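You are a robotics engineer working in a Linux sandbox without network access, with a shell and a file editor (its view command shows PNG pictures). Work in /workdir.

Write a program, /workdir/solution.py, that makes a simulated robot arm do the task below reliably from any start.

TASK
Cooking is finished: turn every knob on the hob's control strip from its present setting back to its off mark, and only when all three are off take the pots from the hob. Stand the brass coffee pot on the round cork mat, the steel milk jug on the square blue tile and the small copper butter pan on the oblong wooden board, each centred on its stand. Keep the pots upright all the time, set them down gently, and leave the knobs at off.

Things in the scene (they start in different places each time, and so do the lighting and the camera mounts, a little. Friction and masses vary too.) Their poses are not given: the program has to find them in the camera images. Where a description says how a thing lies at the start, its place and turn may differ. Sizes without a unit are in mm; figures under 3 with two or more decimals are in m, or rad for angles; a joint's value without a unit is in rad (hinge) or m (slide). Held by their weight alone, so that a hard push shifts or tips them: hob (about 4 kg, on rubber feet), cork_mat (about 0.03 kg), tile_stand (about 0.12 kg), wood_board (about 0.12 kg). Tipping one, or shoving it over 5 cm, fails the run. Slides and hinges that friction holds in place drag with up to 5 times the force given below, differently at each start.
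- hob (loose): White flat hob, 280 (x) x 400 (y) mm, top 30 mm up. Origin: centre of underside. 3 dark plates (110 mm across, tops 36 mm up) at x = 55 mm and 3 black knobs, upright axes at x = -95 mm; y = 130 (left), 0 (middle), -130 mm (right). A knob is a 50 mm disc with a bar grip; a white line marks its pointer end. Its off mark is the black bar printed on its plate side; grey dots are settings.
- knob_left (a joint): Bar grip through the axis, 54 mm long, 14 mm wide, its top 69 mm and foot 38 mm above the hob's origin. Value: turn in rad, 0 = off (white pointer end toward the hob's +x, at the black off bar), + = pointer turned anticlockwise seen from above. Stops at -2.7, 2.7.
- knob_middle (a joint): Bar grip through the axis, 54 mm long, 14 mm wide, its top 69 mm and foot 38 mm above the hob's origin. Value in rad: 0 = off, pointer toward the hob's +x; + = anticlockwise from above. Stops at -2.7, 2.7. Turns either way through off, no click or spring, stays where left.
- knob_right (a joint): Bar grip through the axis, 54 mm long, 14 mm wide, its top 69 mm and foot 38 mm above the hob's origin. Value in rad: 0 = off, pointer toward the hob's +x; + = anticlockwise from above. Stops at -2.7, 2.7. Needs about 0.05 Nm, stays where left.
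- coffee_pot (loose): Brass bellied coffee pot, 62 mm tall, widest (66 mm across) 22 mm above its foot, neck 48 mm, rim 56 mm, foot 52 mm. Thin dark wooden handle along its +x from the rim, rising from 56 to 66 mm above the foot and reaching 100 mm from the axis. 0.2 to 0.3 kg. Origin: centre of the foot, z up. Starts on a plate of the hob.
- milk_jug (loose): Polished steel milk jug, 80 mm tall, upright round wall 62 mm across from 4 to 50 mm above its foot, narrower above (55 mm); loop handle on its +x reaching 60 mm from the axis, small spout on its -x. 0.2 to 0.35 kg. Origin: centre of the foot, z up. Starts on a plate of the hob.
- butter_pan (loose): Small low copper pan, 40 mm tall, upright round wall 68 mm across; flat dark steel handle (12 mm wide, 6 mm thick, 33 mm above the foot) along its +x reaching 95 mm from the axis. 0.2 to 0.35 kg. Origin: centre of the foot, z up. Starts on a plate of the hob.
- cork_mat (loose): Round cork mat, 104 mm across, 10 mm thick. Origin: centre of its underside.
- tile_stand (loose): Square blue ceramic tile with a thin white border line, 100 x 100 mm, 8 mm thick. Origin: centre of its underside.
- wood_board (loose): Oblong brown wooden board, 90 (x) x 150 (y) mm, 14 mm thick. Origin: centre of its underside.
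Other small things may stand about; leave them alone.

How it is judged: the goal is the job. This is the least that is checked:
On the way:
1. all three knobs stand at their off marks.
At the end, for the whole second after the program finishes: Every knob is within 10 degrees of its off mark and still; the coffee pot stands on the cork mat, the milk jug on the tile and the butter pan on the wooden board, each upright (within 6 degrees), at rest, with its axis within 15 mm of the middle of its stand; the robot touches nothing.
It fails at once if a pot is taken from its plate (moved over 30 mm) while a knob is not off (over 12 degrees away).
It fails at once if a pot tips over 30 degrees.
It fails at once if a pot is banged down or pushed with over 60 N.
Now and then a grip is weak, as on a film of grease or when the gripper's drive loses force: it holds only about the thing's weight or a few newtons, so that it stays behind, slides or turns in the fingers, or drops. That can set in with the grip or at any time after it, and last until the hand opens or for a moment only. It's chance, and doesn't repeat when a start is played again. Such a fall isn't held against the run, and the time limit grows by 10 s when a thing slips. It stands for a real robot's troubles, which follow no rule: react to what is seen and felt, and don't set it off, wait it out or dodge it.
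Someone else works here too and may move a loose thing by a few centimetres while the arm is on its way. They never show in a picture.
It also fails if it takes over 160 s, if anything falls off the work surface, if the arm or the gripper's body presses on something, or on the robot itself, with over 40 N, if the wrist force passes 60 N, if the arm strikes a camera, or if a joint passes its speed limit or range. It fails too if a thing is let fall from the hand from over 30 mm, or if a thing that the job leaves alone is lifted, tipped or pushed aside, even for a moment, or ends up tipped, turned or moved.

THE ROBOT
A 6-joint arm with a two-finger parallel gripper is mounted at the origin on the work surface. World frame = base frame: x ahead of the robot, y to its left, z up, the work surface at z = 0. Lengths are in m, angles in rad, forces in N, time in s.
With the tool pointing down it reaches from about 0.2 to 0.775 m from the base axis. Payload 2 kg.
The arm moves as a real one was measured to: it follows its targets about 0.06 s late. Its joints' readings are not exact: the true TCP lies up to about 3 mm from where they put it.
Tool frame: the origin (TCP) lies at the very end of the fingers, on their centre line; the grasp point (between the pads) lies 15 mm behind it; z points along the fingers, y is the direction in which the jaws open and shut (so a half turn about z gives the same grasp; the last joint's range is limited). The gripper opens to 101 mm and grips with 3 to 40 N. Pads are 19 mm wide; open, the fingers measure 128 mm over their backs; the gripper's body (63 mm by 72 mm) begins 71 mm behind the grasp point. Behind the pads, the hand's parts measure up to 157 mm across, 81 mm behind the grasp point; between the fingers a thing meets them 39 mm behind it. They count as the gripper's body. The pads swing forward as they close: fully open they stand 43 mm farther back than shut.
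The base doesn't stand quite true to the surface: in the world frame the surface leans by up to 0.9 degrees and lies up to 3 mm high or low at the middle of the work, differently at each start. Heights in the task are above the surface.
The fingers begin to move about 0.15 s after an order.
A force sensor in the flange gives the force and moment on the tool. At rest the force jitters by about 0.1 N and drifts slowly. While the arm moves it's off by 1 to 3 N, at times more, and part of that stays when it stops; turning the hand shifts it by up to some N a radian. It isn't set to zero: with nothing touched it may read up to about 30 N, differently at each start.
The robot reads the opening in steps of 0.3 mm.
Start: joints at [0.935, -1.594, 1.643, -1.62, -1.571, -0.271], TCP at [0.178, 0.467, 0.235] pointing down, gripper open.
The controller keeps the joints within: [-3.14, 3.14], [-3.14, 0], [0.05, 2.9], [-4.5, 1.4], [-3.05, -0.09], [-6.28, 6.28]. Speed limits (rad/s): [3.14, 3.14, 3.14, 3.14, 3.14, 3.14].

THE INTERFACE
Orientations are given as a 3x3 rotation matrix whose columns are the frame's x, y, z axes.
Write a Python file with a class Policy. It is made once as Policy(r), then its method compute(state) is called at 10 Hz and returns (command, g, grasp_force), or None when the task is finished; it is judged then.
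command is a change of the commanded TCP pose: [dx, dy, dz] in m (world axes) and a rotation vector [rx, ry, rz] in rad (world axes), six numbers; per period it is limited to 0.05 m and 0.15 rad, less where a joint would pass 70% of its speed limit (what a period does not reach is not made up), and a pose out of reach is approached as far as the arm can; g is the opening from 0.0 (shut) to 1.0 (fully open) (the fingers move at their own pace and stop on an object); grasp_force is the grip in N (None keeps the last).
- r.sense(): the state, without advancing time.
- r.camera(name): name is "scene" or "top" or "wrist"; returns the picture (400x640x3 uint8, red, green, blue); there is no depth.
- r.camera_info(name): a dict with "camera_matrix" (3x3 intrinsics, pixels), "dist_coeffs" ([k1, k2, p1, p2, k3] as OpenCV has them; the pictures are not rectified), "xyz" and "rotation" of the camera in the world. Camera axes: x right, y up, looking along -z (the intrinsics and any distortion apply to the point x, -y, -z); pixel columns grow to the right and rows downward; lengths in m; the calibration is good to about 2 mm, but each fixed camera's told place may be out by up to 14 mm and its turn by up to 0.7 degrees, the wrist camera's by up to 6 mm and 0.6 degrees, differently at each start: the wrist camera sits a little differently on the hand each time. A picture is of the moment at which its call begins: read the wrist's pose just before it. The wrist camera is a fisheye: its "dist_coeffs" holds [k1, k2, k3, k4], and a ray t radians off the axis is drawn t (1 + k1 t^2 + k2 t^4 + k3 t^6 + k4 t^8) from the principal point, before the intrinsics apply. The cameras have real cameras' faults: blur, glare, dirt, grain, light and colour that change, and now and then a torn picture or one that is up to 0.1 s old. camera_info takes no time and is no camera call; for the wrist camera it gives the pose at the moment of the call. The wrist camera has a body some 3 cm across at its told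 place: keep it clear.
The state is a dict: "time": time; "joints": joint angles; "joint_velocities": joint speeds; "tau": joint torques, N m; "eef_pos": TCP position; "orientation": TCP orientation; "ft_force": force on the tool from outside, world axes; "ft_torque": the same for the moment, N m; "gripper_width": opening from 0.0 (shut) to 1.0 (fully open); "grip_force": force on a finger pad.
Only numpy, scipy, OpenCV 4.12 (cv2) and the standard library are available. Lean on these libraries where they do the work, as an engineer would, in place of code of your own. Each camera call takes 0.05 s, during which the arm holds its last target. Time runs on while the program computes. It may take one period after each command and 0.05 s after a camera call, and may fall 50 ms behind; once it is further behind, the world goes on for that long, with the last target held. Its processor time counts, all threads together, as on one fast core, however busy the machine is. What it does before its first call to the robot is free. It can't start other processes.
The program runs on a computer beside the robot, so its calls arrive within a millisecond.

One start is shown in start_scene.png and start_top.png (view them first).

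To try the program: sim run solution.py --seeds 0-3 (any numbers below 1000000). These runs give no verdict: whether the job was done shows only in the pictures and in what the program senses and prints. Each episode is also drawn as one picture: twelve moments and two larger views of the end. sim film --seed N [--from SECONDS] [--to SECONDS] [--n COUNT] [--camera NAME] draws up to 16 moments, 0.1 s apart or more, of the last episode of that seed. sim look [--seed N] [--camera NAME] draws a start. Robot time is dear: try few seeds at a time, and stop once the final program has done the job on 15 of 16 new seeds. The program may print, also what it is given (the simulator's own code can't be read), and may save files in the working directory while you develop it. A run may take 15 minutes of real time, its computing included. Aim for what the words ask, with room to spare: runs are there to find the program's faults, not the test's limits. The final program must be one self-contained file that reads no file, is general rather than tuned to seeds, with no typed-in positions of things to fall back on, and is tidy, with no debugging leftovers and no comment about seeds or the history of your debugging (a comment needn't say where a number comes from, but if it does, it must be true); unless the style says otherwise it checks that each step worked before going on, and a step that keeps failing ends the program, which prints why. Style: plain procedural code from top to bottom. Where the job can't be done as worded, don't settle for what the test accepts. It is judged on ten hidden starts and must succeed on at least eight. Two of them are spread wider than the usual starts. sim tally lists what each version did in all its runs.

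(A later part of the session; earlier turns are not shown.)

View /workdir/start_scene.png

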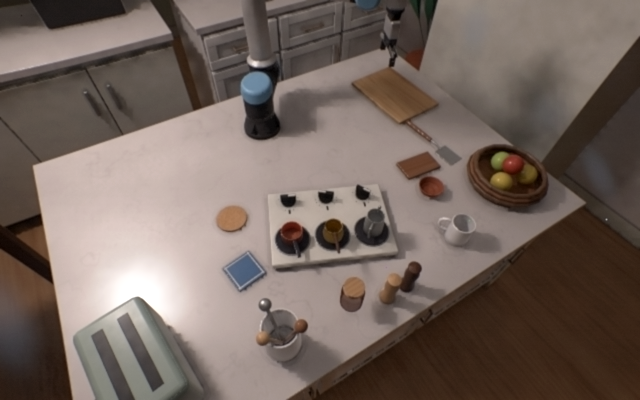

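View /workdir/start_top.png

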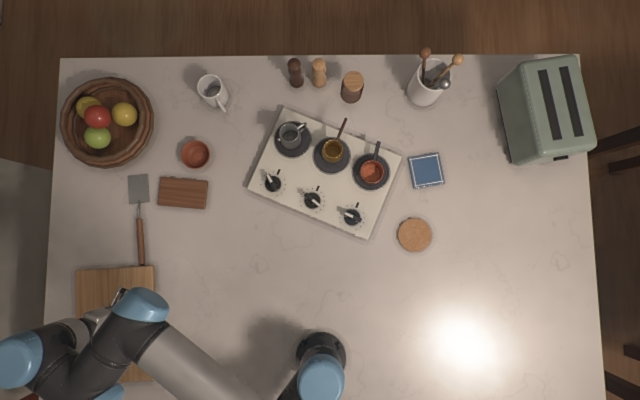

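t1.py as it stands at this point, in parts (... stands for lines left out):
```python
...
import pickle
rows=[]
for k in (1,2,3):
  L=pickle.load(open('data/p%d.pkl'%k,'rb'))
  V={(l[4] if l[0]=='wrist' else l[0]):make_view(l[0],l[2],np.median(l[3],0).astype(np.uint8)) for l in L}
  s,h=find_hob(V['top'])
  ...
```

```bash
cd /workdir; cat > solution.py <<'E'
"""Turn the hob's three knobs off, then stand each pot on its own stand.

Things are found by fitting their outlines to the edges in the pictures.  A pose is
[x, y, z, yaw], with two tilt angles more for the hob.  The tool always points down.
Functions that move the arm are generators: each yields one command per period.
"""
from types import SimpleNamespace

import cv2
import numpy as np
from scipy.ndimage import distance_transform_edt, gaussian_filter1d, maximum_filter1d
from scipy.optimize import least_squares
from scipy.sparse import csr_matrix
from scipy.sparse.csgraph import dijkstra
from scipy.spatial.transform import Rotation

cv2.setNumThreads(1)


# ---------------------------------------------------------------- shapes
# A part is a set of points whose convex hull gives one outline.

def rings(profile, x=0.0, y=0.0):
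    """Horizontal circles, given as (radius, height), around an upright axis."""
    a = np.linspace(0, 2 * np.pi, 48, endpoint=False)
    return np.vstack([np.c_[x + r * np.cos(a), y + r * np.sin(a), z + 0 * a] for r, z in profile])


def box(x0, x1, half_width, heights, y=0.0):
    return np.array([(x, y + w, z) for x in (x0, x1) for w in (-half_width, half_width) for z in heights])


def rod(start, end, radius):
    """A round bar between two (x, z) points."""
    ball = rings([(radius * np.cos(a), radius * np.sin(a)) for a in np.radians([-70, -35, 0, 35, 70])])
    return np.vstack([ball + [x, 0, z] for x, z in (start, end)])


def pot_model(profile, handle, reach, handle_z, tips, stand):
    """handle_z is the handle's underside and tips the fingertips' height in a grip, above the foot."""
    rim, height = profile[-1]
    body = [rings(profile), rings([(rim, height)]), rings([(rim - 0.002, height)])]
    return SimpleNamespace(body=body, handle=handle, height=height, radius=max(profile)[0],
                           reach=reach, handle_z=handle_z, tips=tips, stand=stand)


KNOB_NAMES = ("left", "middle", "right")
ROW = (0.13, 0.0, -0.13)
KNOB_X, PLATE_X = -0.095, 0.055
HOB_TOP, PLATE_TOP, KNOB_TOP = 0.030, 0.036, 0.069
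HOB_SLAB = box(-0.14, 0.14, 0.20, [HOB_TOP])
DISCS = [rings([(0.025, 0.031), (0.025, 0.038)], KNOB_X, y) for y in ROW]
PLATES = [rings([(0.055, 0.032), (0.055, PLATE_TOP)], PLATE_X, y) for y in ROW]
OFF_MARKS = [box(KNOB_X + 0.032, KNOB_X + 0.050, 0.003, [HOB_TOP], y) for y in ROW]
HOB_PARTS = DISCS + PLATES + OFF_MARKS
POINTER = [box(0.002, 0.027, 0.004, [KNOB_TOP])]

STANDS = {  # warmth: +1 is redder than the work surface, -1 bluer; period: turn that repeats the shape
    "cork mat": SimpleNamespace(part=rings([(0.052, 0), (0.052, 0.010)]), top=0.010, warmth=1, period=0),
    "tile": SimpleNamespace(part=box(-0.05, 0.05, 0.05, [0, 0.008]), top=0.008, warmth=-1, period=90),
    "board": SimpleNamespace(part=box(-0.045, 0.045, 0.075, [0, 0.014]), top=0.014, warmth=1, period=180),
}
POTS = {
    "coffee pot": pot_model([(0.026, 0), (0.031, 0.010), (0.033, 0.022), (0.031, 0.032), (0.028, 0.062)],
                            [rod((0.032, 0.056), (0.096, 0.066), 0.0045)],
                            reach=0.100, handle_z=0.050, tips=0.012, stand="cork mat"),
    "milk jug": pot_model([(0.029, 0), (0.031, 0.004), (0.031, 0.050), (0.0275, 0.080)],
                          [rod((0.030, 0.070), (0.050, 0.068), 0.004), rod((0.050, 0.068), (0.056, 0.046), 0.004),
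                           rod((0.056, 0.046), (0.034, 0.022), 0.004), rod((-0.028, 0.072), (-0.038, 0.080), 0.005)],
                          reach=0.060, handle_z=0.015, tips=0.034, stand="tile"),
    "butter pan": pot_model([(0.033, 0), (0.034, 0.004), (0.034, 0.040)],
                            [box(0.036, 0.095, 0.006, [0.030, 0.036])],
                            reach=0.095, handle_z=0.030, tips=0.010, stand="board"),
}

FULL_OPENING = 0.101
PAD_SWING = ([0, 0.030, 0.061, 0.068, 0.086, 0.101],  # opening -> fingertips' distance behind the TCP
             [0, 0.003, 0.0115, 0.0144, 0.025, 0.043])
CAMERA_OFFSET = np.array([0.100, 0.015])  # wrist camera from the TCP, seen from above at yaw 0
YAW_LIMIT = 4.9       # keeps the last joint inside its range
TRAVEL_Z = 0.16       # TCP height that clears the hob and the pots
CLUTTER_Z = 0.14      # height assumed for things that are not part of the job
CARRY_GAP = 0.022     # room kept under a carried pot
KNOB_GRIP, POT_GRIP = 30.0, 22.0
KNOB_TOLERANCE = np.radians(4)
PLACE_TOLERANCE = 0.008
TRIES = 5

CELL = 0.004          # maps of the arm's working area, seen from above
MAP_X, MAP_Y = np.arange(0.12, 0.92, CELL), np.arange(-0.72, 0.72, CELL)


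class StepFailed(Exception):
    """A step kept failing; the text says why."""


# ---------------------------------------------------------------- geometry

def rot_z(a):
    c, s = np.cos(a), np.sin(a)
    return np.array([[c, -s, 0], [s, c, 0], [0, 0, 1.0]])


def wrap(a):
    return (a + np.pi) % (2 * np.pi) - np.pi


def turn_of(pose):
    lean = Rotation.from_rotvec([pose[4], pose[5], 0]).as_matrix() if len(pose) > 4 else np.eye(3)
    return lean @ rot_z(pose[3])


def to_world(pose, points):
    return np.asarray(points) @ turn_of(pose).T + pose[:3]


def apart(a, b):
    return float(np.hypot(a[0] - b[0], a[1] - b[1]))


def surface_z(hob, xy):
    """Height of the work surface: the plane that the hob stands on."""
    return hob[2] + hob[4] * (xy[1] - hob[1]) - hob[5] * (xy[0] - hob[0])


def to_cell(points):
    return (np.asarray(points)[..., :2] - [MAP_X[0], MAP_Y[0]]) / CELL


def footprint(points, margin=0.0):
    """The map cells under the convex hull of some world points."""
    mask = np.zeros((len(MAP_X), len(MAP_Y)), np.uint8)
    hull = cv2.convexHull(np.round(to_cell(points)[:, ::-1]).astype(np.int32))
    cv2.fillConvexPoly(mask, hull, 1)
    if margin:
        cv2.polylines(mask, [hull], True, 1, round(2 * margin / CELL))
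    return mask > 0


# ---------------------------------------------------------------- pictures

def edge_field(soft):
    """Edge direction at each pixel as a double-angle vector, of length up to 1 for a clear edge."""
    gx, gy = cv2.Sobel(soft, -1, 1, 0), cv2.Sobel(soft, -1, 0, 1)
    xx, yy, xy = (cv2.transform(a, np.ones((1, 3))) for a in (gx * gx, gy * gy, gx * gy))
    power = xx + yy
    scale = power + 0.3 * cv2.GaussianBlur(power, (0, 0), 4) + 8 * float(np.median(power[::4, ::4])) + 0.5
    return np.dstack([(xx - yy) / scale, 2 * xy / scale])


def make_view(name, info, image):
    K, D = np.array(info["camera_matrix"], float), np.array(info["dist_coeffs"], float)
    clear = np.zeros(image.shape[:2], np.float32)
    clear[4:-4, 4:-4] = 1
    if name == "wrist":  # the hand's body and open fingers are always in the picture
        clear[285:, 170:490] = clear[238:, 215:275] = clear[238:, 390:450] = 0
    else:
        image = cv2.undistort(image, K, D)
    soft = cv2.GaussianBlur(np.sqrt(image.astype(np.float32)), (0, 0), 0.7)
    R, t = np.array(info["rotation"]) * [1, -1, -1], np.array(info["xyz"], float)
    return SimpleNamespace(name=name, soft=soft, field=edge_field(soft) * clear[..., None], clear=clear,
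                           K=K, D=D, R=R, t=t, told=(R, t))


def remount(view, mount):
    """Correct a wrist view's told pose by a shift and a turn in the camera's own axes."""
    R, t = view.told
    view.R, view.t = R @ Rotation.from_rotvec(mount[3:]).as_matrix(), t + R @ mount[:3]


def look(bot, name="wrist"):
    """A view from a camera at rest.  The median of three pictures drops a torn one."""
    info = bot.r.camera_info(name)
    a, b, c = (bot.r.camera(name) for _ in range(3))
    view = make_view(name, info, np.maximum(np.minimum(a, b), np.minimum(np.maximum(a, b), c)))
    if name == "wrist":
        remount(view, bot.mount)
    return view


def project(view, points):
    ray = (points.reshape(-1, 3) - view.t) @ view.R
    xy = ray[:, :2] / np.maximum(ray[:, 2:], 1e-3)
    if view.name == "wrist" and len(xy):
        uv = cv2.fisheye.distortPoints(xy[None], view.K, view.D)[0]
    else:
        uv = xy * view.K.diagonal()[:2] + view.K[:2, 2]
    return uv.reshape(points.shape[:-1] + (2,))


def sample(image, uv):
    values = cv2.remap(image, uv.reshape(-1, uv.shape[-2], 2).astype(np.float32), None, cv2.INTER_LINEAR)
    return values.reshape(uv.shape[:-1] + image.shape[2:])


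def map_pixels(view, z):
    """Where the map's cells, at height z, lie in a picture."""
    return project(view, np.stack(np.broadcast_arrays(MAP_X[:, None], MAP_Y[None], z), -1))


def hide(view, parts, pose):
    """A copy of the view in which the given thing's own edges do not count."""
    mask = np.zeros(view.clear.shape, np.uint8)
    for part in parts:
        cv2.fillConvexPoly(mask, cv2.convexHull(project(view, to_world(pose, part)).astype(np.int32)), 1)
    keep = 1 - cv2.dilate(mask, np.ones((9, 9), np.uint8))
    return SimpleNamespace(**{**vars(view), "clear": view.clear * keep, "field": view.field * keep[..., None]})


# ---------------------------------------------------------------- fitting outlines

def outline(view, parts, pose, step):
    """Points on the parts' outlines in the thing's frame, with their pixels and outward normals."""
    eye = (view.t - pose[:3]) @ turn_of(pose)
    points, tangents = [], []
    for part in parts:
        flat = (part[:, :2] - eye[:2]) * eye[2] / (eye[2] - part[:, 2:])
        corners = cv2.convexHull(flat.astype(np.float32), returnPoints=False)[:, 0]
        side = part[np.roll(corners, -1)] - part[corners]
        length = np.linalg.norm(flat[np.roll(corners, -1)] - flat[corners], axis=1)
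        ends = np.cumsum(length)
        along = np.arange(step / 2, ends[-1], step)
        i = np.searchsorted(ends, along)
        points.append(part[corners[i]] + side[i] * (1 - (ends[i] - along) / length[i])[:, None])
        tangents.append(side[i] / np.linalg.norm(side[i], axis=1)[:, None])
    points, tangents = np.vstack(points), np.vstack(tangents)
    uv = project(view, to_world(pose, points))
    d = project(view, to_world(pose, points + 1e-3 * tangents)) - uv
    return points, uv, np.c_[-d[:, 1], d[:, 0]] / (np.linalg.norm(d, axis=1)[:, None] + 1e-9)


def double_angle(n):
    return np.c_[n[:, 0] ** 2 - n[:, 1] ** 2, 2 * n[:, 0] * n[:, 1]]


def search(views, parts, pose, span, pitch, turns=(0,), step=0.005, allowed=None):
    """The best pose on a grid of shifts and turns (degrees), and the share of its outline that is seen."""
    a = np.arange(-round(span / pitch), round(span / pitch) + 1) * pitch
    shifts = np.stack(np.meshgrid(a, a, [0]), -1).reshape(-1, 3)
    best = (-np.inf, pose)
    for turn in np.radians(turns):
        trial = np.array(pose, float)
        trial[3] += turn
        score = 0
        for view in views:
            points, _, normals = outline(view, parts, trial, step)
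            field = sample(view.field, project(view, to_world(trial, points) + shifts[:, None]))
            score = score + np.einsum("spk,pk->s", field, double_angle(normals)) / len(points) / len(views)
        if allowed:
            score = np.where(allowed(trial[:3] + shifts), score, -1)
        trial[:3] += shifts[score.argmax()]
        if score.max() > best[0]:
            best = (float(score.max()), trial)
    return best


def snap_to_edges(view, parts, pose, reach, sign, step):
    """Outline points paired with the nearby edge that gets brighter (sign 1) or darker (-1) outwards."""
    points, uv, normals = outline(view, parts, pose, step)
    s = np.arange(-reach - 1, reach + 1.01, 0.25)
    profile = sample(view.soft, uv[:, None] + s[:, None] * normals[:, None]).mean(2)
    rise, s = sign * (profile[:, 8:] - profile[:, :-8]), s[4:-4]
    k = (rise * np.exp(-0.5 * (s / reach) ** 2)).argmax(1)
    good = (sample(view.clear, uv[None])[0] > 0.9) & (k > 0) & (k < len(s) - 1) & (rise[np.arange(len(k)), k] > 0.4)
    return points[good], (uv + s[k, None] * normals)[good], normals[good]


def adjust(views, parts, start, spread, reaches, sign=1, step=0.003, first=None):
    """Least-squares fit of a pose, and of the wrist mount if six more numbers follow it.

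    spread says how far each number may plausibly be from its start; 0 holds it fixed.
    Returns the numbers and the median miss in pixels.
    """
    free = np.flatnonzero(spread)

    def unpack(u):
        x = np.array(start, float)
        x[free] += u * np.asarray(spread)[free]
        if len(x) > 6:
            for view in views:
                remount(view, x[6:])
        return x

    def misses(u):
        pose = unpack(u)[:6]
        return np.concatenate([((project(view, to_world(pose, points)) - uv) * normals).sum(1)
                               for view, (points, uv, normals) in zip(views, edges)])

    u = np.zeros(len(free))
    for n, reach in enumerate(reaches):
        poses = first if first and n == 0 else [unpack(u)[:6]] * len(views)
        edges = [snap_to_edges(view, parts, pose, reach, sign, step) for view, pose in zip(views, poses)]
        u = least_squares(lambda u: np.r_[misses(u), u], u, loss="cauchy" if n else "soft_l1",
                          f_scale=0.7, max_nfev=10, ftol=1e-3).x
    miss = np.abs(misses(u))
    return unpack(u), np.median(miss) if len(miss) > 8 else np.inf


# ---------------------------------------------------------------- finding the hob and the knobs

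def find_hob(view):
    """Rough hob pose from a fixed camera: dark plates and knobs on a white slab."""
    grey = sample(view.soft, map_pixels(view, PLATE_TOP)).mean(2)
    half = 58
    X, Y = np.mgrid[-half:half + 1, -half:half + 1] * CELL
    best = (-1, None)
    for yaw in np.radians(np.arange(-90, 91, 3)):
        u, w = X * np.cos(yaw) + Y * np.sin(yaw), Y * np.cos(yaw) - X * np.sin(yaw)
        white = np.ones(X.shape, np.float32)
        for y in ROW:
            white[(np.hypot(u - PLATE_X, w - y) < 0.055) | (np.hypot(u - KNOB_X, w - y) < 0.025)] = 0
        slab = ((abs(u) < 0.135) & (abs(w) < 0.195)).astype(np.float32)
        score = cv2.matchTemplate(grey, white, cv2.TM_CCOEFF_NORMED, mask=slab)
        score[~(abs(score) <= 1)] = 0
        i, j = np.unravel_index(score.argmax(), score.shape)
        if score[i, j] > best[0]:
            best = (score[i, j], np.array([MAP_X[i + half], MAP_Y[j + half], 0, yaw, 0, 0]))
    return best


def spot_hob(view, hob):
    """The hob's pose in one view, a few centimetres at most from where it is thought to be."""
    _, pose = search([view], HOB_PARTS, hob, 0.06, 0.004, np.arange(-12, 13, 3), step=0.012)
    return search([view], HOB_PARTS, pose, 0.004, 0.001, np.arange(-2, 2.1, 0.5), step=0.006)


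def calibrate(views, hob):
    """The hob's pose and the wrist camera's mount, from views with the hand turned different ways."""
    first = [spot_hob(view, hob)[1] for view in views]
    spread = [0.05, 0.05, 0.004, 0.1, 0.008, 0.008] + [0.004] * 3 + [0.006] * 3
    x, miss = adjust(views, HOB_PARTS, np.r_[np.median(first, 0), np.zeros(6)], spread, (4, 4, 3, 2), first=first)
    return x[:6], x[6:], miss


def track_hob(view, hob):
    """The hob's pose brought up to date from a close view, or None if it is not seen."""
    score, _ = search([view], HOB_PARTS, hob, 0.003, 0.001, step=0.006)
    moved_score, moved = spot_hob(view, hob)
    if max(score, moved_score) < 0.12:
        return None
    start = moved if moved_score > 1.2 * score else hob
    pose, miss = adjust([view], HOB_PARTS, start, [0.003, 0.003, 0, 0.01, 0, 0], (4, 2))
    return pose if miss < 0.8 else None


def read_knob(views, hob, i):
    """A knob's turn from its off mark, or None if its white line is not seen."""
    centre = to_world(hob, [KNOB_X, ROW[i], 0])
    angles = np.radians(np.arange(-180, 180, 3))

    def brightness(along, across):
        strip = np.array([(x, y, KNOB_TOP) for x in along for y in across])
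        points = np.array([strip @ rot_z(hob[3] + a).T for a in angles]) + centre
        return np.mean([sample(view.soft, project(view, points)).mean((1, 2)) for view in views], 0)

    along, middle = np.linspace(0.005, 0.024, 10), (-0.002, 0, 0.002)
    line = brightness(along, middle)
    contrast = np.minimum(line - brightness(-along, middle), 1.5 * (line - brightness(along, (-0.006, 0.006))))
    if contrast.max() < 0.8:
        return None
    rough = np.r_[centre, hob[3] + angles[contrast.argmax()]]
    pose, miss = adjust(views, POINTER, rough, [0.002, 0.002, 0, 0.15], (3, 2), sign=-1, step=0.001)
    return wrap(pose[3] - hob[3]) if miss < 1.0 else None


# ---------------------------------------------------------------- finding stands, pots and other things

def align_fixed_camera(view, hob):
    """Move a fixed camera's told pose so that it sees the hob where the wrist camera does."""
    _, seen = spot_hob(view, hob)
    R = rot_z(hob[3] - seen[3])
    view.R, view.t = R @ view.R, R @ (view.t - seen[:3]) + hob[:3]


def surface_picture(view, hob, height):
    """The view as a map, where it is unobstructed, and its log colour relative to the work surface."""
    uv = map_pixels(view, surface_z(hob, (MAP_X[:, None], MAP_Y[None])) + height)
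    soft = sample(view.soft, uv)
    small = cv2.resize(soft * 15, None, fx=0.25, fy=0.25, interpolation=cv2.INTER_AREA).astype(np.uint8)
    surface = cv2.resize(cv2.medianBlur(small, 21), soft.shape[1::-1]).astype(np.float32) / 15
    return soft, sample(view.clear, uv), 2 * np.log((soft + 1) / (surface + 1))


def find_stands(views, hob):
    """Each stand is the flat shape of its size and tint that shows at the same place in all views."""
    fields, weights, warmth = [], [], 0
    for view in views:
        soft, clear, colour = surface_picture(view, hob, 0.010)
        weight = cv2.blur(clear, (25, 25)) ** 4
        if view.name == "wrist":  # the fisheye's rim shows little
            distance = np.hypot(MAP_X[:, None] - view.t[0], MAP_Y[None] - view.t[1])
            weight *= 2 * np.clip((0.5 - distance) / 0.15, 0, 1).astype(np.float32)
        fields.append(edge_field(soft) * clear[..., None])
        weights.append(weight)
        warmth = warmth + weight * cv2.blur(colour[..., 0] - colour[..., 2], (13, 13))
    total = sum(weights) + 0.3
    beside_hob = ~footprint(to_world(hob, HOB_SLAB), 0.02)
    overhead = SimpleNamespace(name="map", R=np.diag([1.0, -1, -1]), t=np.array([0, 0, 100.0]),
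                               K=np.diag([100 / CELL, 100 / CELL, 1]))
    found = {}
    for name, stand in STANDS.items():
        tint = 0.3 + 0.7 * np.clip(stand.warmth * warmth / total / 0.25, 0, 1)
        found[name] = (-1, None)
        for yaw in np.radians(np.arange(0, max(stand.period, 1), 6)):
            _, uv, normals = outline(overhead, [stand.part], np.array([0, 0, 0, yaw]), 0.001)
            kernel = np.zeros((49, 49, 2), np.float32)
            rows, columns = np.round(24 + uv * [1, -1]).astype(int).T
            np.add.at(kernel, (rows, columns), double_angle(normals[:, ::-1] * [-1, 1]) / len(uv))
            score = 0
            for field, weight in zip(fields, weights):
                match = sum(cv2.filter2D(field[..., k], -1, kernel[..., k]) for k in (0, 1))
                score = score + weight * cv2.dilate(match, np.ones((3, 3), np.uint8))
            score = score / total * tint * beside_hob
            i, j = np.unravel_index(score.argmax(), score.shape)
            if score[i, j] > found[name][0]:
                xy = MAP_X[i], MAP_Y[j]
                found[name] = (float(score[i, j]), np.array([*xy, surface_z(hob, xy), yaw]))
    return found


def spot_stand(views, name, pose, span):
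    stand = STANDS[name]
    coarse, fine = (np.arange(-20, 21, 4), np.arange(-3, 3.1, 1)) if stand.period else ((0,), (0,))
    _, pose = search(views, [stand.part], pose, span, 0.002, coarse, step=0.008)
    return search(views, [stand.part], pose, 0.003, 0.0005, fine, step=0.004)


def spot_pot(views, name, pose, span, allowed=None):
    _, pose = search(views, POTS[name].body, pose, span, 0.002, step=0.008, allowed=allowed)
    return search(views, POTS[name].body, pose, 0.003, 0.0005, step=0.003)


def spot_handle(views, name, pose):
    return search(views, POTS[name].handle, pose, 0, 1, np.arange(-180, 180, 3), step=0.003)


def find_pots(views, hob):
    """Tell the pots on the plates apart by colour, then fit each one's shape."""
    colours = []
    for y in ROW:
        inside = to_world(hob, rings([(r, PLATE_TOP + 0.03) for r in (0.006, 0.012, 0.018)], PLATE_X, y))
        white = to_world(hob, rings([(0.012, HOB_TOP)], -0.05, 0.065))
        colours.append(np.mean([np.log(sample(view.soft, project(view, inside)).mean(0) + 1)
                                - np.log(sample(view.soft, project(view, white)).mean(0) + 1) for view in views], 0))
    red, green, blue = np.transpose(colours)
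    steel = int(np.argmin(red - blue))
    brass, copper = sorted({0, 1, 2} - {steel}, key=lambda i: red[i] - 2 * green[i] + blue[i])
    found = {}
    for name, i in (("coffee pot", brass), ("milk jug", steel), ("butter pan", copper)):
        score, pose = spot_pot(views, name, np.r_[to_world(hob, [PLATE_X, ROW[i], PLATE_TOP]), 0], 0.036)
        found[name] = (score, spot_handle(views, name, pose)[1])
    return found


def find_clutter(top, scene):
    """Map of everything on the work surface that is not part of the job."""
    soft, _, colour = surface_picture(top, scene.hob, 0.0)
    colour = cv2.GaussianBlur(colour, (0, 0), 1)
    grey = cv2.GaussianBlur(np.log(soft.mean(2) + 1), (0, 0), 0.8)
    edges = np.hypot(cv2.Sobel(grey, -1, 1, 0), cv2.Sobel(grey, -1, 0, 1)) > 0.16
    tinted = (np.ptp(colour, axis=2) > 0.2) | (colour.mean(2) < -0.7)

    def cover(pose, part, margin):
        """The cells that a part hides from the camera or stands on."""
        points = to_world(pose, part)
        behind = top.t + (points - top.t) * (top.t[2] - scene.hob[2]) / (top.t[2] - points[:, 2:])
        return footprint(np.vstack([points, behind]), margin)

    known = [(scene.hob, HOB_SLAB)] + [(pose, STANDS[name].part) for name, pose in scene.stands.items()]
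    known += [(pose, part) for name, pose in scene.pots.items() for part in POTS[name].handle]
    for pose, part in known:
        tinted &= ~cover(pose, part, 0.010)
        edges &= ~cover(pose, part, 0.035 if part is HOB_SLAB else 0.020)  # wide enough for its shadow
    mask = cv2.morphologyEx((edges | tinted).astype(np.uint8), cv2.MORPH_CLOSE, np.ones((3, 3), np.uint8))
    count, labels, stats, _ = cv2.connectedComponentsWithStats(mask)
    clutter = np.zeros_like(mask)
    for k in range(1, count):
        if stats[k, cv2.CC_STAT_AREA] >= 25:
            blob = (labels == k).astype(np.uint8)
            clutter |= blob
            if stats[k, 2:4].max() * CELL < 0.16:  # a white cup shows only part of its outline
                cv2.fillConvexPoly(clutter, cv2.convexHull(cv2.findNonZero(blob)), 1)
    return clutter > 0


# ---------------------------------------------------------------- planning

def support_map(scene):
    """Height above the work surface of the flat things a pot can stand on."""
    height = HOB_TOP * footprint(to_world(scene.hob, HOB_SLAB)).astype(np.float32)
    for plate in PLATES:
        height[footprint(to_world(scene.hob, plate))] = PLATE_TOP
    for name, pose in scene.stands.items():
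        height[footprint(to_world(pose, STANDS[name].part))] = STANDS[name].top
    return height


def height_map(scene, without):
    """Height above the work surface of everything but one pot."""
    height = np.maximum(support_map(scene), CLUTTER_Z * scene.clutter).astype(np.float32)
    for y in ROW:
        height[footprint(to_world(scene.hob, rings([(0.028, 0)], KNOB_X, y)))] = KNOB_TOP
    for name, pose in scene.pots.items():
        if name != without:
            for part in POTS[name].body[:1] + POTS[name].handle:
                cells = footprint(to_world(pose, part))
                height[cells] = np.maximum(height[cells], pose[2] - surface_z(scene.hob, pose) + part[:, 2].max())
    return height


def crowding(scene, name, pose, yaws, handle_yaws):
    """How near the fingers, the handle and the camera come to other things, for each tool yaw."""
    pot, height = POTS[name], height_map(scene, name)
    foot = pose[2] - surface_z(scene.hob, pose)
    waiting = np.zeros(height.shape, bool)  # room that the other pots will need
    for other, model in POTS.items():
        if other != name:
            waiting |= footprint(to_world(scene.stands[model.stand], rings([(0.045, 0)])))

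    def nearness(occupied, points, turns, wanted):
        room = (distance_transform_edt(~occupied) - distance_transform_edt(occupied)).astype(np.float32) * CELL
        cells = to_cell([np.asarray(points) @ rot_z(a)[:2, :2].T + pose[:2] for a in turns])
        return np.clip(1 - sample(room, cells[..., ::-1]).min(1) / wanted, 0, 3) ** 2

    fingers = [(0, y) for y in (-0.064, -0.047, 0.047, 0.064)]
    handle = [(x, 0) for x in np.linspace(0.04, pot.reach, 5)]
    return (nearness(height > foot + pot.tips - 0.004, fingers, yaws, 0.03)
            + nearness((height > foot + pot.handle_z - 0.008) | waiting, handle, handle_yaws, 0.035)
            + 0.3 * nearness(scene.clutter, [CAMERA_OFFSET], yaws, 0.04))


def nearest_yaw(yaw, current):
    options = [a for a in wrap(yaw) + 2 * np.pi * np.array([-1, 0, 1]) if abs(a) < YAW_LIMIT - 0.8]
    return min(options, key=lambda a: abs(a - current))


def grip_yaw(scene, name):
    """A tool yaw with the jaws across the handle, free of neighbours, the camera on the robot's side."""
    pose = scene.pots[name]
    askew = np.radians([0, -15, 15, -30, 30] * 2)
    yaws = pose[3] + askew + np.repeat([0, np.pi], 5)
    cost = crowding(scene, name, pose, yaws, [pose[3]] * len(yaws)) + 0.3 * abs(askew) + 0.2 * np.cos(yaws)
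    return yaws[cost.argmin()]


def resting_pose(scene, name):
    stand = scene.stands[POTS[name].stand]
    return np.array([stand[0], stand[1], surface_z(scene.hob, stand) + STANDS[POTS[name].stand].top, 0])


def swept(height, points, yaw, margin):
    """At each cell, the greatest height under a shape that is centred there."""
    kernel = np.zeros((65, 65), np.uint8)
    cells = np.round(np.asarray(points) @ rot_z(yaw)[:2, :2].T / CELL).astype(np.int32)[:, ::-1] + 32
    hull = cv2.convexHull(np.ascontiguousarray(cells))
    cv2.fillConvexPoly(kernel, hull, 1)
    cv2.polylines(kernel, [hull], True, 1, round(2 * margin / CELL))
    return cv2.dilate(height, kernel)


def plan_carry(scene, name, pose, yaw):
    """A path of [x, y, foot height, tool yaw] to above the pot's stand, and its cost.

    It keeps low and goes round things rather than over them, so that a pot that slips lands flat.
    """
    pot, goal, height = POTS[name], resting_pose(scene, name), height_map(scene, name)
    yaws = yaw + np.radians(np.arange(-180, 181, 20))
    yaws = yaws[abs(yaws) < YAW_LIMIT]
    handle_yaws = yaws - yaw + pose[3]
    stride = 3
    body = swept(height, rings([(pot.radius, 0)])[:, :2], 0, 0.012)
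    floor = np.array([np.maximum.reduce([
        body,
        swept(height, [(0, -pot.radius - 0.012), (0, pot.radius + 0.012)], a, 0.016) - pot.tips,
        swept(height, [(0.03, 0), (pot.reach, 0)], b, 0.020) - pot.handle_z])[::stride, ::stride]
        for a, b in zip(yaws, handle_yaws)])
    camera = np.array([swept(scene.clutter.astype(np.uint8), [CAMERA_OFFSET], a, 0.03)[::stride, ::stride]
                       for a in yaws])
    reach = np.hypot(MAP_X[::stride, None], MAP_Y[None, ::stride])
    cost = 1 + 300 * np.maximum(floor - PLATE_TOP, 0) + 10 * floor + 2 * camera + 100 * ((reach < 0.3) | (reach > 0.75))

    node = np.arange(cost.size).reshape(cost.shape)
    links = []
    for move in ((0, 1, 0), (0, 0, 1), (0, 1, 1), (0, 1, -1), (1, 0, 0)):
        a = tuple(slice(max(-m, 0), size - max(m, 0)) for m, size in zip(move, cost.shape))
        b = tuple(slice(max(m, 0), size - max(-m, 0)) for m, size in zip(move, cost.shape))
        length = 0.03 if move[0] else np.hypot(*move[1:]) * stride * CELL
        links.append([node[a].ravel(), node[b].ravel(), length * (cost[a] + cost[b]).ravel() / 2])
    tails, heads, lengths = (np.concatenate(column) for column in zip(*links))
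    start = node[(abs(yaws - yaw).argmin(), *np.round(to_cell(pose) / stride).astype(int))]
    total, came_from = dijkstra(csr_matrix((lengths, (tails, heads)), (cost.size,) * 2), directed=False,
                                indices=start, return_predecessors=True)
    ends = node[(slice(None), *np.round(to_cell(goal) / stride).astype(int))]
    chain = [ends[(total[ends] + 4 * crowding(scene, name, goal, yaws, handle_yaws)).argmin()]]
    while chain[-1] != start:
        chain.append(came_from[chain[-1]])

    k, i, j = np.unravel_index(np.pad(chain[::-1], 5, "edge"), cost.shape)
    path = np.c_[MAP_X[i * stride], MAP_Y[j * stride], maximum_filter1d(floor[k, i, j], 3), yaws[k]]
    path[:6, :2], path[-6:, :2] = pose[:2], goal[:2]
    path[:, [0, 1, 3]] = gaussian_filter1d(path[:, [0, 1, 3]], 1.2, axis=0, mode="nearest")
    index = np.arange(len(path))
    ramps = path[None, :, 2] - 0.012 * abs(index[:, None] - index[None])
    path[:, 2] = ramps.max(1) + CARRY_GAP + surface_z(scene.hob, path.T)
    return path, total[chain[0]]


# ---------------------------------------------------------------- moving

def step(bot, target):
    """One period towards the target [x, y, z, yaw]."""
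    change = target - bot.pose
    bot.pose = np.array(target, float)
    yield np.r_[change[:3], 0, 0, change[3]], bot.opening, bot.grip


def wait(bot, periods):
    for _ in range(periods):
        yield from step(bot, bot.pose)


def force(bot):
    return np.array(bot.r.sense()["ft_force"])


def width(bot):
    return bot.r.sense()["gripper_width"] * FULL_OPENING


def timed(bot, waypoints, speed):
    """One target per period along the waypoints, starting and ending gently."""
    path = np.vstack([bot.pose, waypoints])
    change = np.diff(path, axis=0)
    periods = np.maximum(np.linalg.norm(change[:, :3], axis=1) / (0.1 * speed), abs(change[:, 3]) / 0.13)
    clock = np.r_[0, np.cumsum(periods + 1e-6)]
    n = int(np.ceil(clock[-1])) + 2
    pace = np.minimum(np.minimum(np.arange(n) + 1, n - np.arange(n)), 3)
    return np.transpose([np.interp(np.cumsum(pace) / pace.sum() * clock[-1], clock, axis) for axis in path.T])


def move(bot, *waypoints, speed=0.3, settle=2):
    for target in timed(bot, waypoints, speed):
        yield from step(bot, target)
    yield from wait(bot, settle)
    if settle:  # make up for whatever the controller cut short
        state = bot.r.sense()
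        R = np.array(state["orientation"])
        error = np.r_[bot.pose[:3] - state["eef_pos"], wrap(bot.pose[3] - np.arctan2(R[1, 0], R[0, 0]))]
        if np.linalg.norm(error * [1, 1, 1, 0.1]) > 0.003:
            goal, bot.pose = bot.pose, bot.pose - error
            yield from move(bot, goal, speed=speed, settle=0)
            yield from wait(bot, settle)


def travel(bot, target, over=TRAVEL_Z):
    """Rise, cross at a safe height, and come down on the target."""
    across = [np.r_[p[:2], max(p[2], over), p[3]] for p in (bot.pose, target)]
    yield from move(bot, *across, target)


def view_from(bot, xy, z, yaw):
    """A wrist view with the camera above xy and the TCP at height z."""
    tcp = np.asarray(xy[:2]) - rot_z(yaw)[:2, :2] @ CAMERA_OFFSET
    yield from travel(bot, np.r_[tcp, z, yaw])
    return look(bot)


def lower(bot, z, pace, threshold):
    """Go down to z by pace each period.  On meeting something, stop and return the force felt."""
    rest = force(bot)[2]
    while bot.pose[2] > z + 1e-6:
        yield from step(bot, bot.pose - [0, 0, min(pace, bot.pose[2] - z), 0])
        push = force(bot)[2] - rest
        if threshold < push < 2 * threshold:  # a real contact is still there at rest
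            yield from wait(bot, 1)
            push = force(bot)[2] - rest
        if push > threshold:
            return push
        rest += 0.2 * np.clip(push, -1, 1)
    return 0.0


def set_fingers(bot, opening, grip=None):
    """Open or close to a width and wait until the fingers have stopped."""
    bot.opening, bot.grip = min(opening / FULL_OPENING, 1.0), grip or bot.grip
    yield from wait(bot, 2)
    for _ in range(20):
        before = width(bot)
        yield from wait(bot, 1)
        if abs(width(bot) - before) < 0.0005:
            break
    return width(bot)


# ---------------------------------------------------------------- survey

def overview(bot, hob):
    """High wrist views from both sides of the hob, the nearer side first."""
    views = []
    for side in sorted((0.27, -0.27), key=lambda y: abs(y - bot.pose[1])):
        views.append((yield from view_from(bot, (hob[0] + 0.04, side), 0.25, 0.0)))
    return views


def touch_hob(bot, hob):
    """Feel how much higher the hob's top is than the pictures make it."""
    spot = to_world(hob, [-0.03, 0.065, HOB_TOP])
    yield from set_fingers(bot, 0.0)
    yield from travel(bot, np.r_[spot[:2], spot[2] + 0.05, hob[3]])
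    yield from move(bot, np.r_[spot[:2], spot[2] + 0.010, hob[3]], speed=0.1)
    felt = yield from lower(bot, spot[2] - 0.010, 0.0007, 3.0)
    error = bot.r.sense()["eef_pos"][2] - spot[2]
    yield from move(bot, np.r_[spot[:2], hob[2] + 0.11, hob[3]], settle=0)
    if not felt:
        raise StepFailed("the hob's top is not where the pictures put it")
    return error


def survey(bot):
    """Find everything, and calibrate the wrist camera on the hob."""
    for _ in range(TRIES):
        fixed = [look(bot, "top"), look(bot, "scene")]
        score, hob = find_hob(fixed[0])
        if score < 0.6:
            score, hob = max((score, hob), find_hob(fixed[1]), key=lambda found: found[0])
        if score > 0.5:
            break
    else:
        raise StepFailed("the hob is not in sight")

    for _ in range(2):
        high = yield from overview(bot, hob)
        turned = yield from view_from(bot, to_world(hob, [-0.08, 0, 0]), TRAVEL_Z, wrap(hob[3]) - 2.6)
        close = yield from view_from(bot, to_world(hob, [0.03, 0, 0]), TRAVEL_Z, hob[3])
        wrist = high + [turned, close]
        hob, bot.mount, miss = calibrate(wrist, hob)
        if miss < 0.5 and np.linalg.norm(bot.mount[:3]) < 0.015:
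            break
    else:
        raise StepFailed("the wrist camera's views of the hob do not agree")

    error = yield from touch_hob(bot, hob)
    hob[2] += error
    bot.mount[:3] += close.told[0].T @ [0, 0, error]
    for view in wrist:
        remount(view, bot.mount)
    for view in fixed:
        align_fixed_camera(view, hob)

    scene = SimpleNamespace(hob=hob, stands={}, pots={})
    for name, (score, pose) in find_stands(fixed + high, hob).items():
        if score < 0.15:
            raise StepFailed(f"the {name} is not in sight")
        nearer = min(high, key=lambda view: apart(view.t, pose))
        scene.stands[name] = spot_stand([nearer], name, pose, 0.010)[1]
    for name, (score, pose) in find_pots(high + [close], hob).items():
        if score < 0.25:
            raise StepFailed(f"the {name} is not on a plate")
        scene.pots[name] = pose
    scene.clutter = find_clutter(fixed[0], scene)
    scene.knobs = [read_knob([turned, close], hob, i) for i in range(3)]
    return scene


# ---------------------------------------------------------------- knobs

def above_knob(scene, i, z, angle):
    return np.r_[to_world(scene.hob, [KNOB_X, ROW[i], z]), scene.hob[3] + angle]


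def inspect_knob(bot, scene, i, angle):
    """Hover over a knob with the jaws at an angle, and update the hob's pose and the knob's turn."""
    for z in (0.11, 0.14, 0.18):
        yield from travel(bot, above_knob(scene, i, z, angle), over=scene.hob[2] + 0.11)
        view = look(bot)
        hob = track_hob(view, scene.hob)
        if hob is not None:
            scene.hob = hob
            scene.knobs[i] = read_knob([view], hob, i)
            if scene.knobs[i] is not None:
                return scene.knobs[i]
    raise StepFailed(f"the {KNOB_NAMES[i]} knob cannot be read")


def twist_knob(bot, scene, i, angle):
    """Grip the bar and turn it to off, giving way to sideways force so that the hob is not shoved."""
    yield from move(bot, above_knob(scene, i, KNOB_TOP + 0.004, angle), speed=0.15, settle=1)
    blocked = yield from lower(bot, above_knob(scene, i, 0.046, angle)[2], 0.005, 7.0)
    if not blocked:
        yield from wait(bot, 1)
        rest = force(bot) @ rot_z(bot.pose[3])  # the sensor's offset turns with the hand
        if 0.009 < (yield from set_fingers(bot, 0.0, KNOB_GRIP)) < 0.022:
            for target in timed(bot, [np.r_[bot.pose[:3], scene.hob[3]]], 0.1):
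                push = (force(bot) - rot_z(bot.pose[3]) @ rest)[:2]
                size = np.linalg.norm(push)
                if size > 35 or abs(bot.r.sense()["ft_torque"][2]) > 1.5:
                    break
                give = push / max(size, 1e-6) * min(max(size - 4, 0) * 4e-5, 6e-4)
                yield from step(bot, np.r_[bot.pose[:2] + give, target[2:]])
            yield from wait(bot, 2)
        yield from set_fingers(bot, 0.045)
    yield from move(bot, np.r_[bot.pose[:2], scene.hob[2] + 0.11, bot.pose[3]], speed=0.2, settle=0)


def turn_off(bot, scene, i):
    bot.opening = 0.045 / FULL_OPENING
    angle = yield from inspect_knob(bot, scene, i, scene.knobs[i] or 0.0)
    for _ in range(TRIES):
        if abs(angle) < KNOB_TOLERANCE:
            return
        yield from twist_knob(bot, scene, i, angle)
        angle = yield from inspect_knob(bot, scene, i, 0.0)
    if abs(angle) >= KNOB_TOLERANCE:
        raise StepFailed(f"the {KNOB_NAMES[i]} knob stays {np.degrees(angle):.0f} degrees from off")


def confirm_knobs(bot, scene):
    """Look at all three knobs together, and deal with any that is not seen to be off."""
    bot.opening = 1.0
    view = yield from view_from(bot, to_world(scene.hob, [-0.04, 0, 0]), TRAVEL_Z, scene.hob[3])
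    hob = track_hob(view, scene.hob)
    angles = [None if hob is None else read_knob([view], hob, i) for i in range(3)]
    for i, angle in enumerate(angles):
        if angle is None or abs(angle) > 1.5 * KNOB_TOLERANCE:
            yield from turn_off(bot, scene, i)


# ---------------------------------------------------------------- pots

def relocate_pot(bot, scene, name):
    """Find a pot that is no longer just where it was thought to be."""
    near, support = scene.pots[name], support_map(scene)
    others = np.array([pose[:2] for other, pose in scene.pots.items() if other != name])
    bot.opening = 1.0
    yaw = nearest_yaw(np.pi, bot.pose[3]) if np.cos(bot.pose[3]) < 0 else 0.0
    views = []
    for side in (0.07, -0.07):
        views.append((yield from view_from(bot, near[:2] + [0.03 * np.cos(yaw), side], 0.19, yaw)))
    best = (-1, None)
    under = cv2.dilate(support, cv2.getStructuringElement(cv2.MORPH_ELLIPSE, (7, 7)))
    for level in np.unique(support):
        def allowed(points):
            on_level = abs(sample(under, to_cell(points)[None, :, ::-1])[0] - level) < 0.002
            return on_level & (np.linalg.norm(points[:, None, :2] - others, axis=2).min(1) > 0.05)

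        if allowed(near[:3] + np.mgrid[-0.12:0.12:0.01, -0.12:0.12:0.01, 0:1].reshape(3, -1).T).any():
            start = np.r_[near[:2], surface_z(scene.hob, near) + level, 0]
            best = max(best, spot_pot(views, name, start, 0.12, allowed), key=lambda found: found[0])
    if best[0] < 0.3:
        raise StepFailed(f"the {name} is not to be seen standing upright")
    scene.pots[name] = spot_handle(views, name, best[1])[1]


def pick_up(bot, scene, name):
    """Grip a pot from above, after a last look from just over its rim.  True if it is in the fingers."""
    pot = POTS[name]
    bot.opening = 1.0
    yaw = nearest_yaw(grip_yaw(scene, name), bot.pose[3])
    for above_rim in (0.03, -0.025):  # the open fingers end 43 mm above the TCP
        pose = scene.pots[name]
        target = np.r_[pose[:2], pose[2] + pot.height + above_rim, yaw]
        yield from travel(bot, target) if above_rim > 0 else move(bot, target, speed=0.2)
        score, seen = spot_pot([look(bot)], name, pose, 0.05)
        if score < 0.3 or apart(seen, pose) > 0.012:
            return False
        scene.pots[name] = seen
    yield from move(bot, np.r_[seen[:2], bot.pose[2:]], settle=0)
    depth = seen[2] + pot.tips - np.interp(2 * pot.radius, *PAD_SWING)
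    if (yield from lower(bot, depth, 0.005, 7.0)):
        return False
    return abs((yield from set_fingers(bot, 0.0, POT_GRIP)) - 2 * pot.radius) < 0.006


def held_pose(bot, hold):
    """Where the gripped pot is if it has not moved in the fingers."""
    return bot.pose + [0, 0, -hold.tcp_above_foot, hold.handle_turn]


def carry(bot, scene, name, hold):
    """Take the gripped pot to above its stand.  False if the grip gave way."""
    path, _ = plan_carry(scene, name, held_pose(bot, hold), bot.pose[3])
    for target in timed(bot, path + [0, 0, hold.tcp_above_foot, 0], 0.18):
        yield from step(bot, target)
        if abs(width(bot) - hold.width) > 0.003:
            return False
    yield from wait(bot, 2)
    return True


def bring_over_stand(bot, scene, name, hold):
    """Carry the pot until it is seen to hang over the middle of its stand.  False if the grip gave way."""
    pot = POTS[name]
    if not (yield from carry(bot, scene, name, hold)):
        return False
    for _ in range(TRIES):
        view = hide(look(bot), pot.body + pot.handle, held_pose(bot, hold))
        score, seen = spot_stand([view], pot.stand, scene.stands[pot.stand], 0.06)
        if score < 0.15:
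            yield from move(bot, bot.pose + [0, 0, 0.03, 0], speed=0.15)
            continue
        scene.stands[pot.stand] = seen
        if apart(seen, bot.pose) < 0.010:
            yield from move(bot, np.r_[seen[:2], bot.pose[2:]], settle=0)
            return True
        if not (yield from carry(bot, scene, name, hold)):
            return False
    raise StepFailed(f"the {pot.stand} is not to be seen under the {name}")


def set_down(bot, scene, name, hold):
    """Lower the pot until it is felt to stand, and let go."""
    level = resting_pose(scene, name)[2] + hold.tcp_above_foot
    yield from move(bot, np.r_[bot.pose[:2], min(bot.pose[2], level + 0.025), bot.pose[3]], speed=0.12, settle=1)
    if not (yield from lower(bot, level + 0.007, 0.002, 4.0)):
        yield from lower(bot, level - 0.007, 0.0007, 3.0)


def let_go(bot):
    yield from set_fingers(bot, FULL_OPENING)


def centring_error(views, scene, name):
    """How far the pot is seen to stand from the middle of its stand; infinite if either is not seen."""
    pot = POTS[name]
    pot_score, pose = spot_pot(views, name, np.r_[resting_pose(scene, name)[:3], scene.pots[name][3]], 0.04)
    views = [hide(view, pot.body + pot.handle, pose) for view in views]
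    stand_score, stand = spot_stand(views, pot.stand, scene.stands[pot.stand], 0.04)
    if pot_score < 0.3 or stand_score < 0.15:
        return np.inf
    scene.pots[name], scene.stands[pot.stand] = pose, stand
    return apart(pose, stand)


def deliver(bot, scene, name):
    """Stand a pot on the middle of its stand, starting over from wherever it is after a mishap."""
    for _ in range(TRIES):
        if (yield from pick_up(bot, scene, name)):
            pose = scene.pots[name]
            hold = SimpleNamespace(tcp_above_foot=bot.pose[2] - pose[2], handle_turn=pose[3] - bot.pose[3],
                                   width=width(bot))
            arrived = yield from bring_over_stand(bot, scene, name, hold)
            if arrived:
                yield from set_down(bot, scene, name, hold)
            scene.pots[name] = held_pose(bot, hold)
            yield from let_go(bot)
            if arrived:
                yield from move(bot, np.r_[bot.pose[:2], 0.12, bot.pose[3]], speed=0.2)
                error = centring_error([look(bot)], scene, name)
                if error < PLACE_TOLERANCE:
                    print(f"The {name} stands {1000 * error:.1f} mm from the middle of the {POTS[name].stand}.")
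                    return
        else:
            yield from let_go(bot)
        print(f"The {name} has moved or slipped; looking for it again.")
        yield from relocate_pot(bot, scene, name)
    raise StepFailed(f"the {name} could not be stood on the {POTS[name].stand}")


# ---------------------------------------------------------------- the job

def job(r):
    state = r.sense()
    R = np.array(state["orientation"])
    bot = SimpleNamespace(r=r, pose=np.r_[state["eef_pos"], np.arctan2(R[1, 0], R[0, 0])],
                          opening=1.0, grip=POT_GRIP, mount=np.zeros(6))
    scene = yield from survey(bot)

    for i in range(3):
        yield from turn_off(bot, scene, i)
    yield from confirm_knobs(bot, scene)
    print("All three knobs are off.")

    waiting = list(POTS)
    while waiting:
        name = min(waiting, key=lambda n: plan_carry(scene, n, scene.pots[n], wrap(grip_yaw(scene, n)))[1])
        yield from deliver(bot, scene, name)
        waiting.remove(name)

    views = yield from overview(bot, scene.hob)
    for name in POTS:
        nearer = min(views, key=lambda view: apart(view.t, scene.pots[name]))
        if centring_error([nearer], scene, name) > 1.5 * PLACE_TOLERANCE:
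            yield from relocate_pot(bot, scene, name)
            yield from deliver(bot, scene, name)
    yield from confirm_knobs(bot, scene)
    print("Done: the knobs are off and each pot is on its stand.")


class Policy:
    def __init__(self, r):
        self.commands = job(r)

    def compute(self, state):
        try:
            return next(self.commands, None)
        except StepFailed as reason:
            print(f"Stopped: {reason}.")
            return None
E
cat > off.py <<'E'
from solution import *
import pickle,time
np.set_printoptions(precision=3,suppress=True,linewidth=170)
def load(k):
    L=pickle.load(open('data/p%d.pkl'%k,'rb'))
    return {(l[4] if l[0]=='wrist' else l[0]):make_view(l[0],l[2],np.median(l[3],0).astype(np.uint8)) for l in L}
def T(f,*a):
    t=time.process_time(); r=f(*a); print('   t',f.__name__,round(time.process_time()-t,2)); return r
def show(sc,top,paths=()):
    im=(sample(top.soft,map_pixels(top,0.))**2)[...,::-1].clip(0,255).astype(np.uint8).copy()
    im[sc.clutter]=im[sc.clutter]*.6+np.array([100,0,100])
    im=cv2.resize(im,None,fx=2,fy=2)
    for n,p in sc.stands.items(): cv2.polylines(im,[cv2.convexHull((to_cell(to_world(p,STANDS[n].part))[:,::-1]*2+.5).astype(np.int32))],True,(0,255,0))
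    for n,p in sc.pots.items():
        for q in POTS[n].body[:1]+POTS[n].handle: cv2.polylines(im,[cv2.convexHull((to_cell(to_world(p,q))[:,::-1]*2).astype(np.int32))],True,{'c':(0,255,255),'m':(255,255,0),'b':(0,0,255)}[n[0]])
    for path,ht,reach in paths:
        for k,q in enumerate(path):
            c=tuple((to_cell(q)[::-1]*2).astype(int)); col=(255,0,0) if q[2]<.07 else (0,0,255)
            cv2.circle(im,c,2,col,-1)
            if k%5==0 or k==len(path)-1: cv2.line(im,c,tuple((to_cell(q[:2]+reach*np.array([np.cos(q[3]+ht),np.sin(q[3]+ht)]))[::-1]*2).astype(int)),(0,0,0))
    return im[::-1,::-1]
def plans(sc):
    sc=SimpleNamespace(**vars(sc)); sc.pots=dict(sc.pots); W=list(POTS); out=[]
    while W:
        P={n:plan_carry(sc,n,sc.pots[n],wrap(grip_yaw(sc,n))) for n in W}; n=min(W,key=lambda n:P[n][1]); W.remove(n); p=P[n][0]
        ht=sc.pots[n][3]-p[0,3]; out.append((p,ht,POTS[n].reach)); print(n,round(P[n][1],2),len(p),p[:,2].max().round(3),round(np.degrees(wrap(ht))))
        sc.pots[n]=resting_pose(sc,n)+[0,0,0,p[-1,3]+ht]
    return out
if __name__=='__main__':
  ims=[]
  for k in (1,2,3):
    V=load(k); s,h=T(find_hob,V['top']); print(s,h,find_hob(V['scene']))
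    hob,m,miss=T(calibrate,[V[t] for t in ('ovL','ovR','c3','c4')],h); print(hob,m,miss)
    for v in V.values():
        if v.name=='wrist': remount(v,m)
        else: align_fixed_camera(v,hob)
    st=T(find_stands,[V[t] for t in ('top','scene','ovL','ovR')],hob); print(st)
    sc=SimpleNamespace(hob=hob,stands={},pots={})
    for n,(s,p) in st.items():
        r=spot_stand([V['ovL' if p[1]>0 else 'ovR']],n,p,.01); print(n,r); sc.stands[n]=r[1]
    po=T(find_pots,[V[t] for t in ('ovL','ovR','c4')],hob); print(po); sc.pots={n:p for n,(s,p) in po.items()}
    for i in range(3): print([None if a is None else round(np.degrees(a),1) for t in ('c1','c2','c3','c4','k2','ovL') for a in [read_knob([V[t]],hob,i)]])
    print(T(track_hob,V['k2'],hob)-hob, track_hob(V['k2'],hob+[.03,-.02,0,.1,0,0])-hob)
    sc.clutter=T(find_clutter,V['top'],sc)
    ims.append(show(sc,V['top'],T(plans,sc)))
  cv2.imwrite('m.png',np.vstack(ims))
E
OMP_NUM_THREADS=1 OPENBLAS_NUM_THREADS=1 python3 off.py
```

View /workdir/m.png

```text
   t find_hob 0.82
0.8693292 [0.528 0.024 0.    0.052 0.    0.   ] (np.float32(0.83653843), array([0.516, 0.   , 0.   , 0.052, 0.   , 0.   ]))
   t calibrate 0.94
[ 0.531  0.002  0.001  0.076 -0.005 -0.   ] [ 0.     0.001  0.004  0.003  0.003 -0.002] 0.2558818900217724
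   t find_stands 2.0
{'cork mat': (0.7723670601844788, array([ 0.544, -0.348,  0.003,  0.   ])), 'tile': (0.5231824517250061, array([ 0.372,  0.404, -0.001,  1.361])), 'board': (0.6949371099472046, array([ 0.556,  0.42 , -0.001,  0.   ]))}
cork mat (0.7261765007102701, array([ 0.542, -0.343,  0.003,  0.   ]))
tile (0.5922279774512005, array([ 0.366,  0.407, -0.001,  1.361]))
board (0.8169128755061253, array([ 0.56 ,  0.425, -0.001,  0.035]))
   t find_pots 0.74
{'coffee pot': (0.6537882808141469, array([ 0.578,  0.142,  0.036, -0.157])), 'milk jug': (0.6149221999450888, array([ 0.596, -0.125,  0.038, -0.052])), 'butter pan': (0.6798268648326395, array([ 0.586,  0.008,  0.037, -0.471]))}
[np.float64(102.7), np.float64(102.1), np.float64(102.2), np.float64(103.0), np.float64(103.9), np.float64(102.8)]
[np.float64(-42.2), np.float64(-43.4), np.float64(-42.7), np.float64(-41.8), np.float64(-42.7), np.float64(-41.8)]
[np.float64(130.8), np.float64(127.7), np.float64(128.5), np.float64(127.5), np.float64(129.2), np.float64(125.8)]
   t track_hob 0.26
[-0. -0.  0. -0.  0.  0.] [-0. -0.  0.  0.  0.  0.]
   t find_clutter 0.03
milk jug 1.14 80 0.06 -180
coffee pot 1.14 75 0.058 -180
butter pan 0.52 45 0.059 -180
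   t plans 1.38
   t find_hob 0.78
0.77362293 [ 0.584 -0.036  0.    -0.105  0.     0.   ] (np.float32(0.85158604), array([ 0.6  , -0.032,  0.   , -0.105,  0.   ,  0.   ]))
   t calibrate 0.91
[ 0.585 -0.036  0.001 -0.121  0.008 -0.002] [-0.002  0.004  0.002  0.008 -0.002  0.008] 0.25054404168990685
   t find_stands 2.04
{'cork mat': (0.6935949325561523, array([0.408, 0.38 , 0.004, 0.   ])), 'tile': (0.5917125344276428, array([ 0.376, -0.32 , -0.002,  0.105])), 'board': (0.7267223000526428, array([0.6  , 0.384, 0.004, 0.   ]))}
cork mat (0.6158003421927772, array([0.407, 0.384, 0.004, 0.   ]))
tile (0.7835314311808498, array([ 0.372, -0.314, -0.002,  0.14 ]))
board (0.8285261348409722, array([0.6  , 0.387, 0.004, 0.035]))
   t find_pots 0.65
{'coffee pot': (0.6594978285201682, array([ 0.641, -0.049,  0.037,  0.209])), 'milk jug': (0.5601950337738896, array([ 0.623, -0.172,  0.036, -0.471])), 'butter pan': (0.7074272388623795, array([0.651, 0.094, 0.038, 0.262]))}
[np.float64(92.5), np.float64(93.7), np.float64(93.2), np.float64(94.3), np.float64(93.4), np.float64(93.6)]
[np.float64(-59.0), np.float64(-59.4), np.float64(-59.2), np.float64(-58.0), np.float64(-59.1), np.float64(-59.5)]
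[np.float64(53.4), np.float64(53.5), np.float64(53.8), np.float64(54.0), np.float64(53.6), np.float64(54.1)]
   t track_hob 0.2
[-0. -0.  0. -0.  0.  0.] [-0. -0.  0. -0.  0.  0.]
   t find_clutter 0.02
butter pan 0.37 35 0.061 -180
milk jug 0.38 32 0.058 -180
coffee pot 0.64 47 0.06 -180
   t plans 1.15
   t find_hob 0.82
0.85634923 [ 0.544 -0.088  0.    -0.052  0.     0.   ] (np.float32(0.82836694), array([ 0.548, -0.1  ,  0.   , -0.052,  0.   ,  0.   ]))
   t calibrate 0.92
[ 0.558 -0.092 -0.001 -0.084 -0.007 -0.002] [-0.    -0.002 -0.004  0.004 -0.01   0.003] 0.25276494064153254
   t find_stands 2.07
{'cork mat': (0.7934041619300842, array([ 0.54 ,  0.368, -0.004,  0.   ])), 'tile': (0.5778201818466187, array([ 0.508, -0.476,  0.002,  1.466])), 'board': (0.6650967597961426, array([ 0.368, -0.396,  0.001,  0.   ]))}
cork mat (0.8485880382189127, array([ 0.538,  0.374, -0.004,  0.   ]))
tile (0.6981192955929275, array([ 0.515, -0.475,  0.002,  1.431]))
board (0.6808423380564743, array([ 0.374, -0.393,  0.001,  0.   ]))
   t find_pots 0.77
{'coffee pot': (0.6423423627628273, array([ 0.612, -0.093,  0.035, -0.262])), 'milk jug': (0.5556691866752739, array([ 0.618,  0.042,  0.035, -0.524])), 'butter pan': (0.736666255161869, array([ 0.606, -0.224,  0.036,  0.314]))}
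[np.float64(53.4), np.float64(53.6), np.float64(54.0), np.float64(54.4), np.float64(54.3), np.float64(53.4)]
[np.float64(-46.5), np.float64(-46.0), np.float64(-46.1), np.float64(-46.5), np.float64(-46.6), np.float64(-48.7)]
[np.float64(46.1), np.float64(46.5), np.float64(46.7), np.float64(46.5), np.float64(46.8), np.float64(47.0)]
   t track_hob 0.24
[-0.    -0.     0.     0.001  0.     0.   ] [-0.    -0.     0.     0.001  0.     0.   ]
   t find_clutter 0.02
butter pan 0.36 30 0.059 -180
coffee pot 0.81 55 0.057 180
milk jug 0.72 55 0.059 180
   t plans 1.15
```

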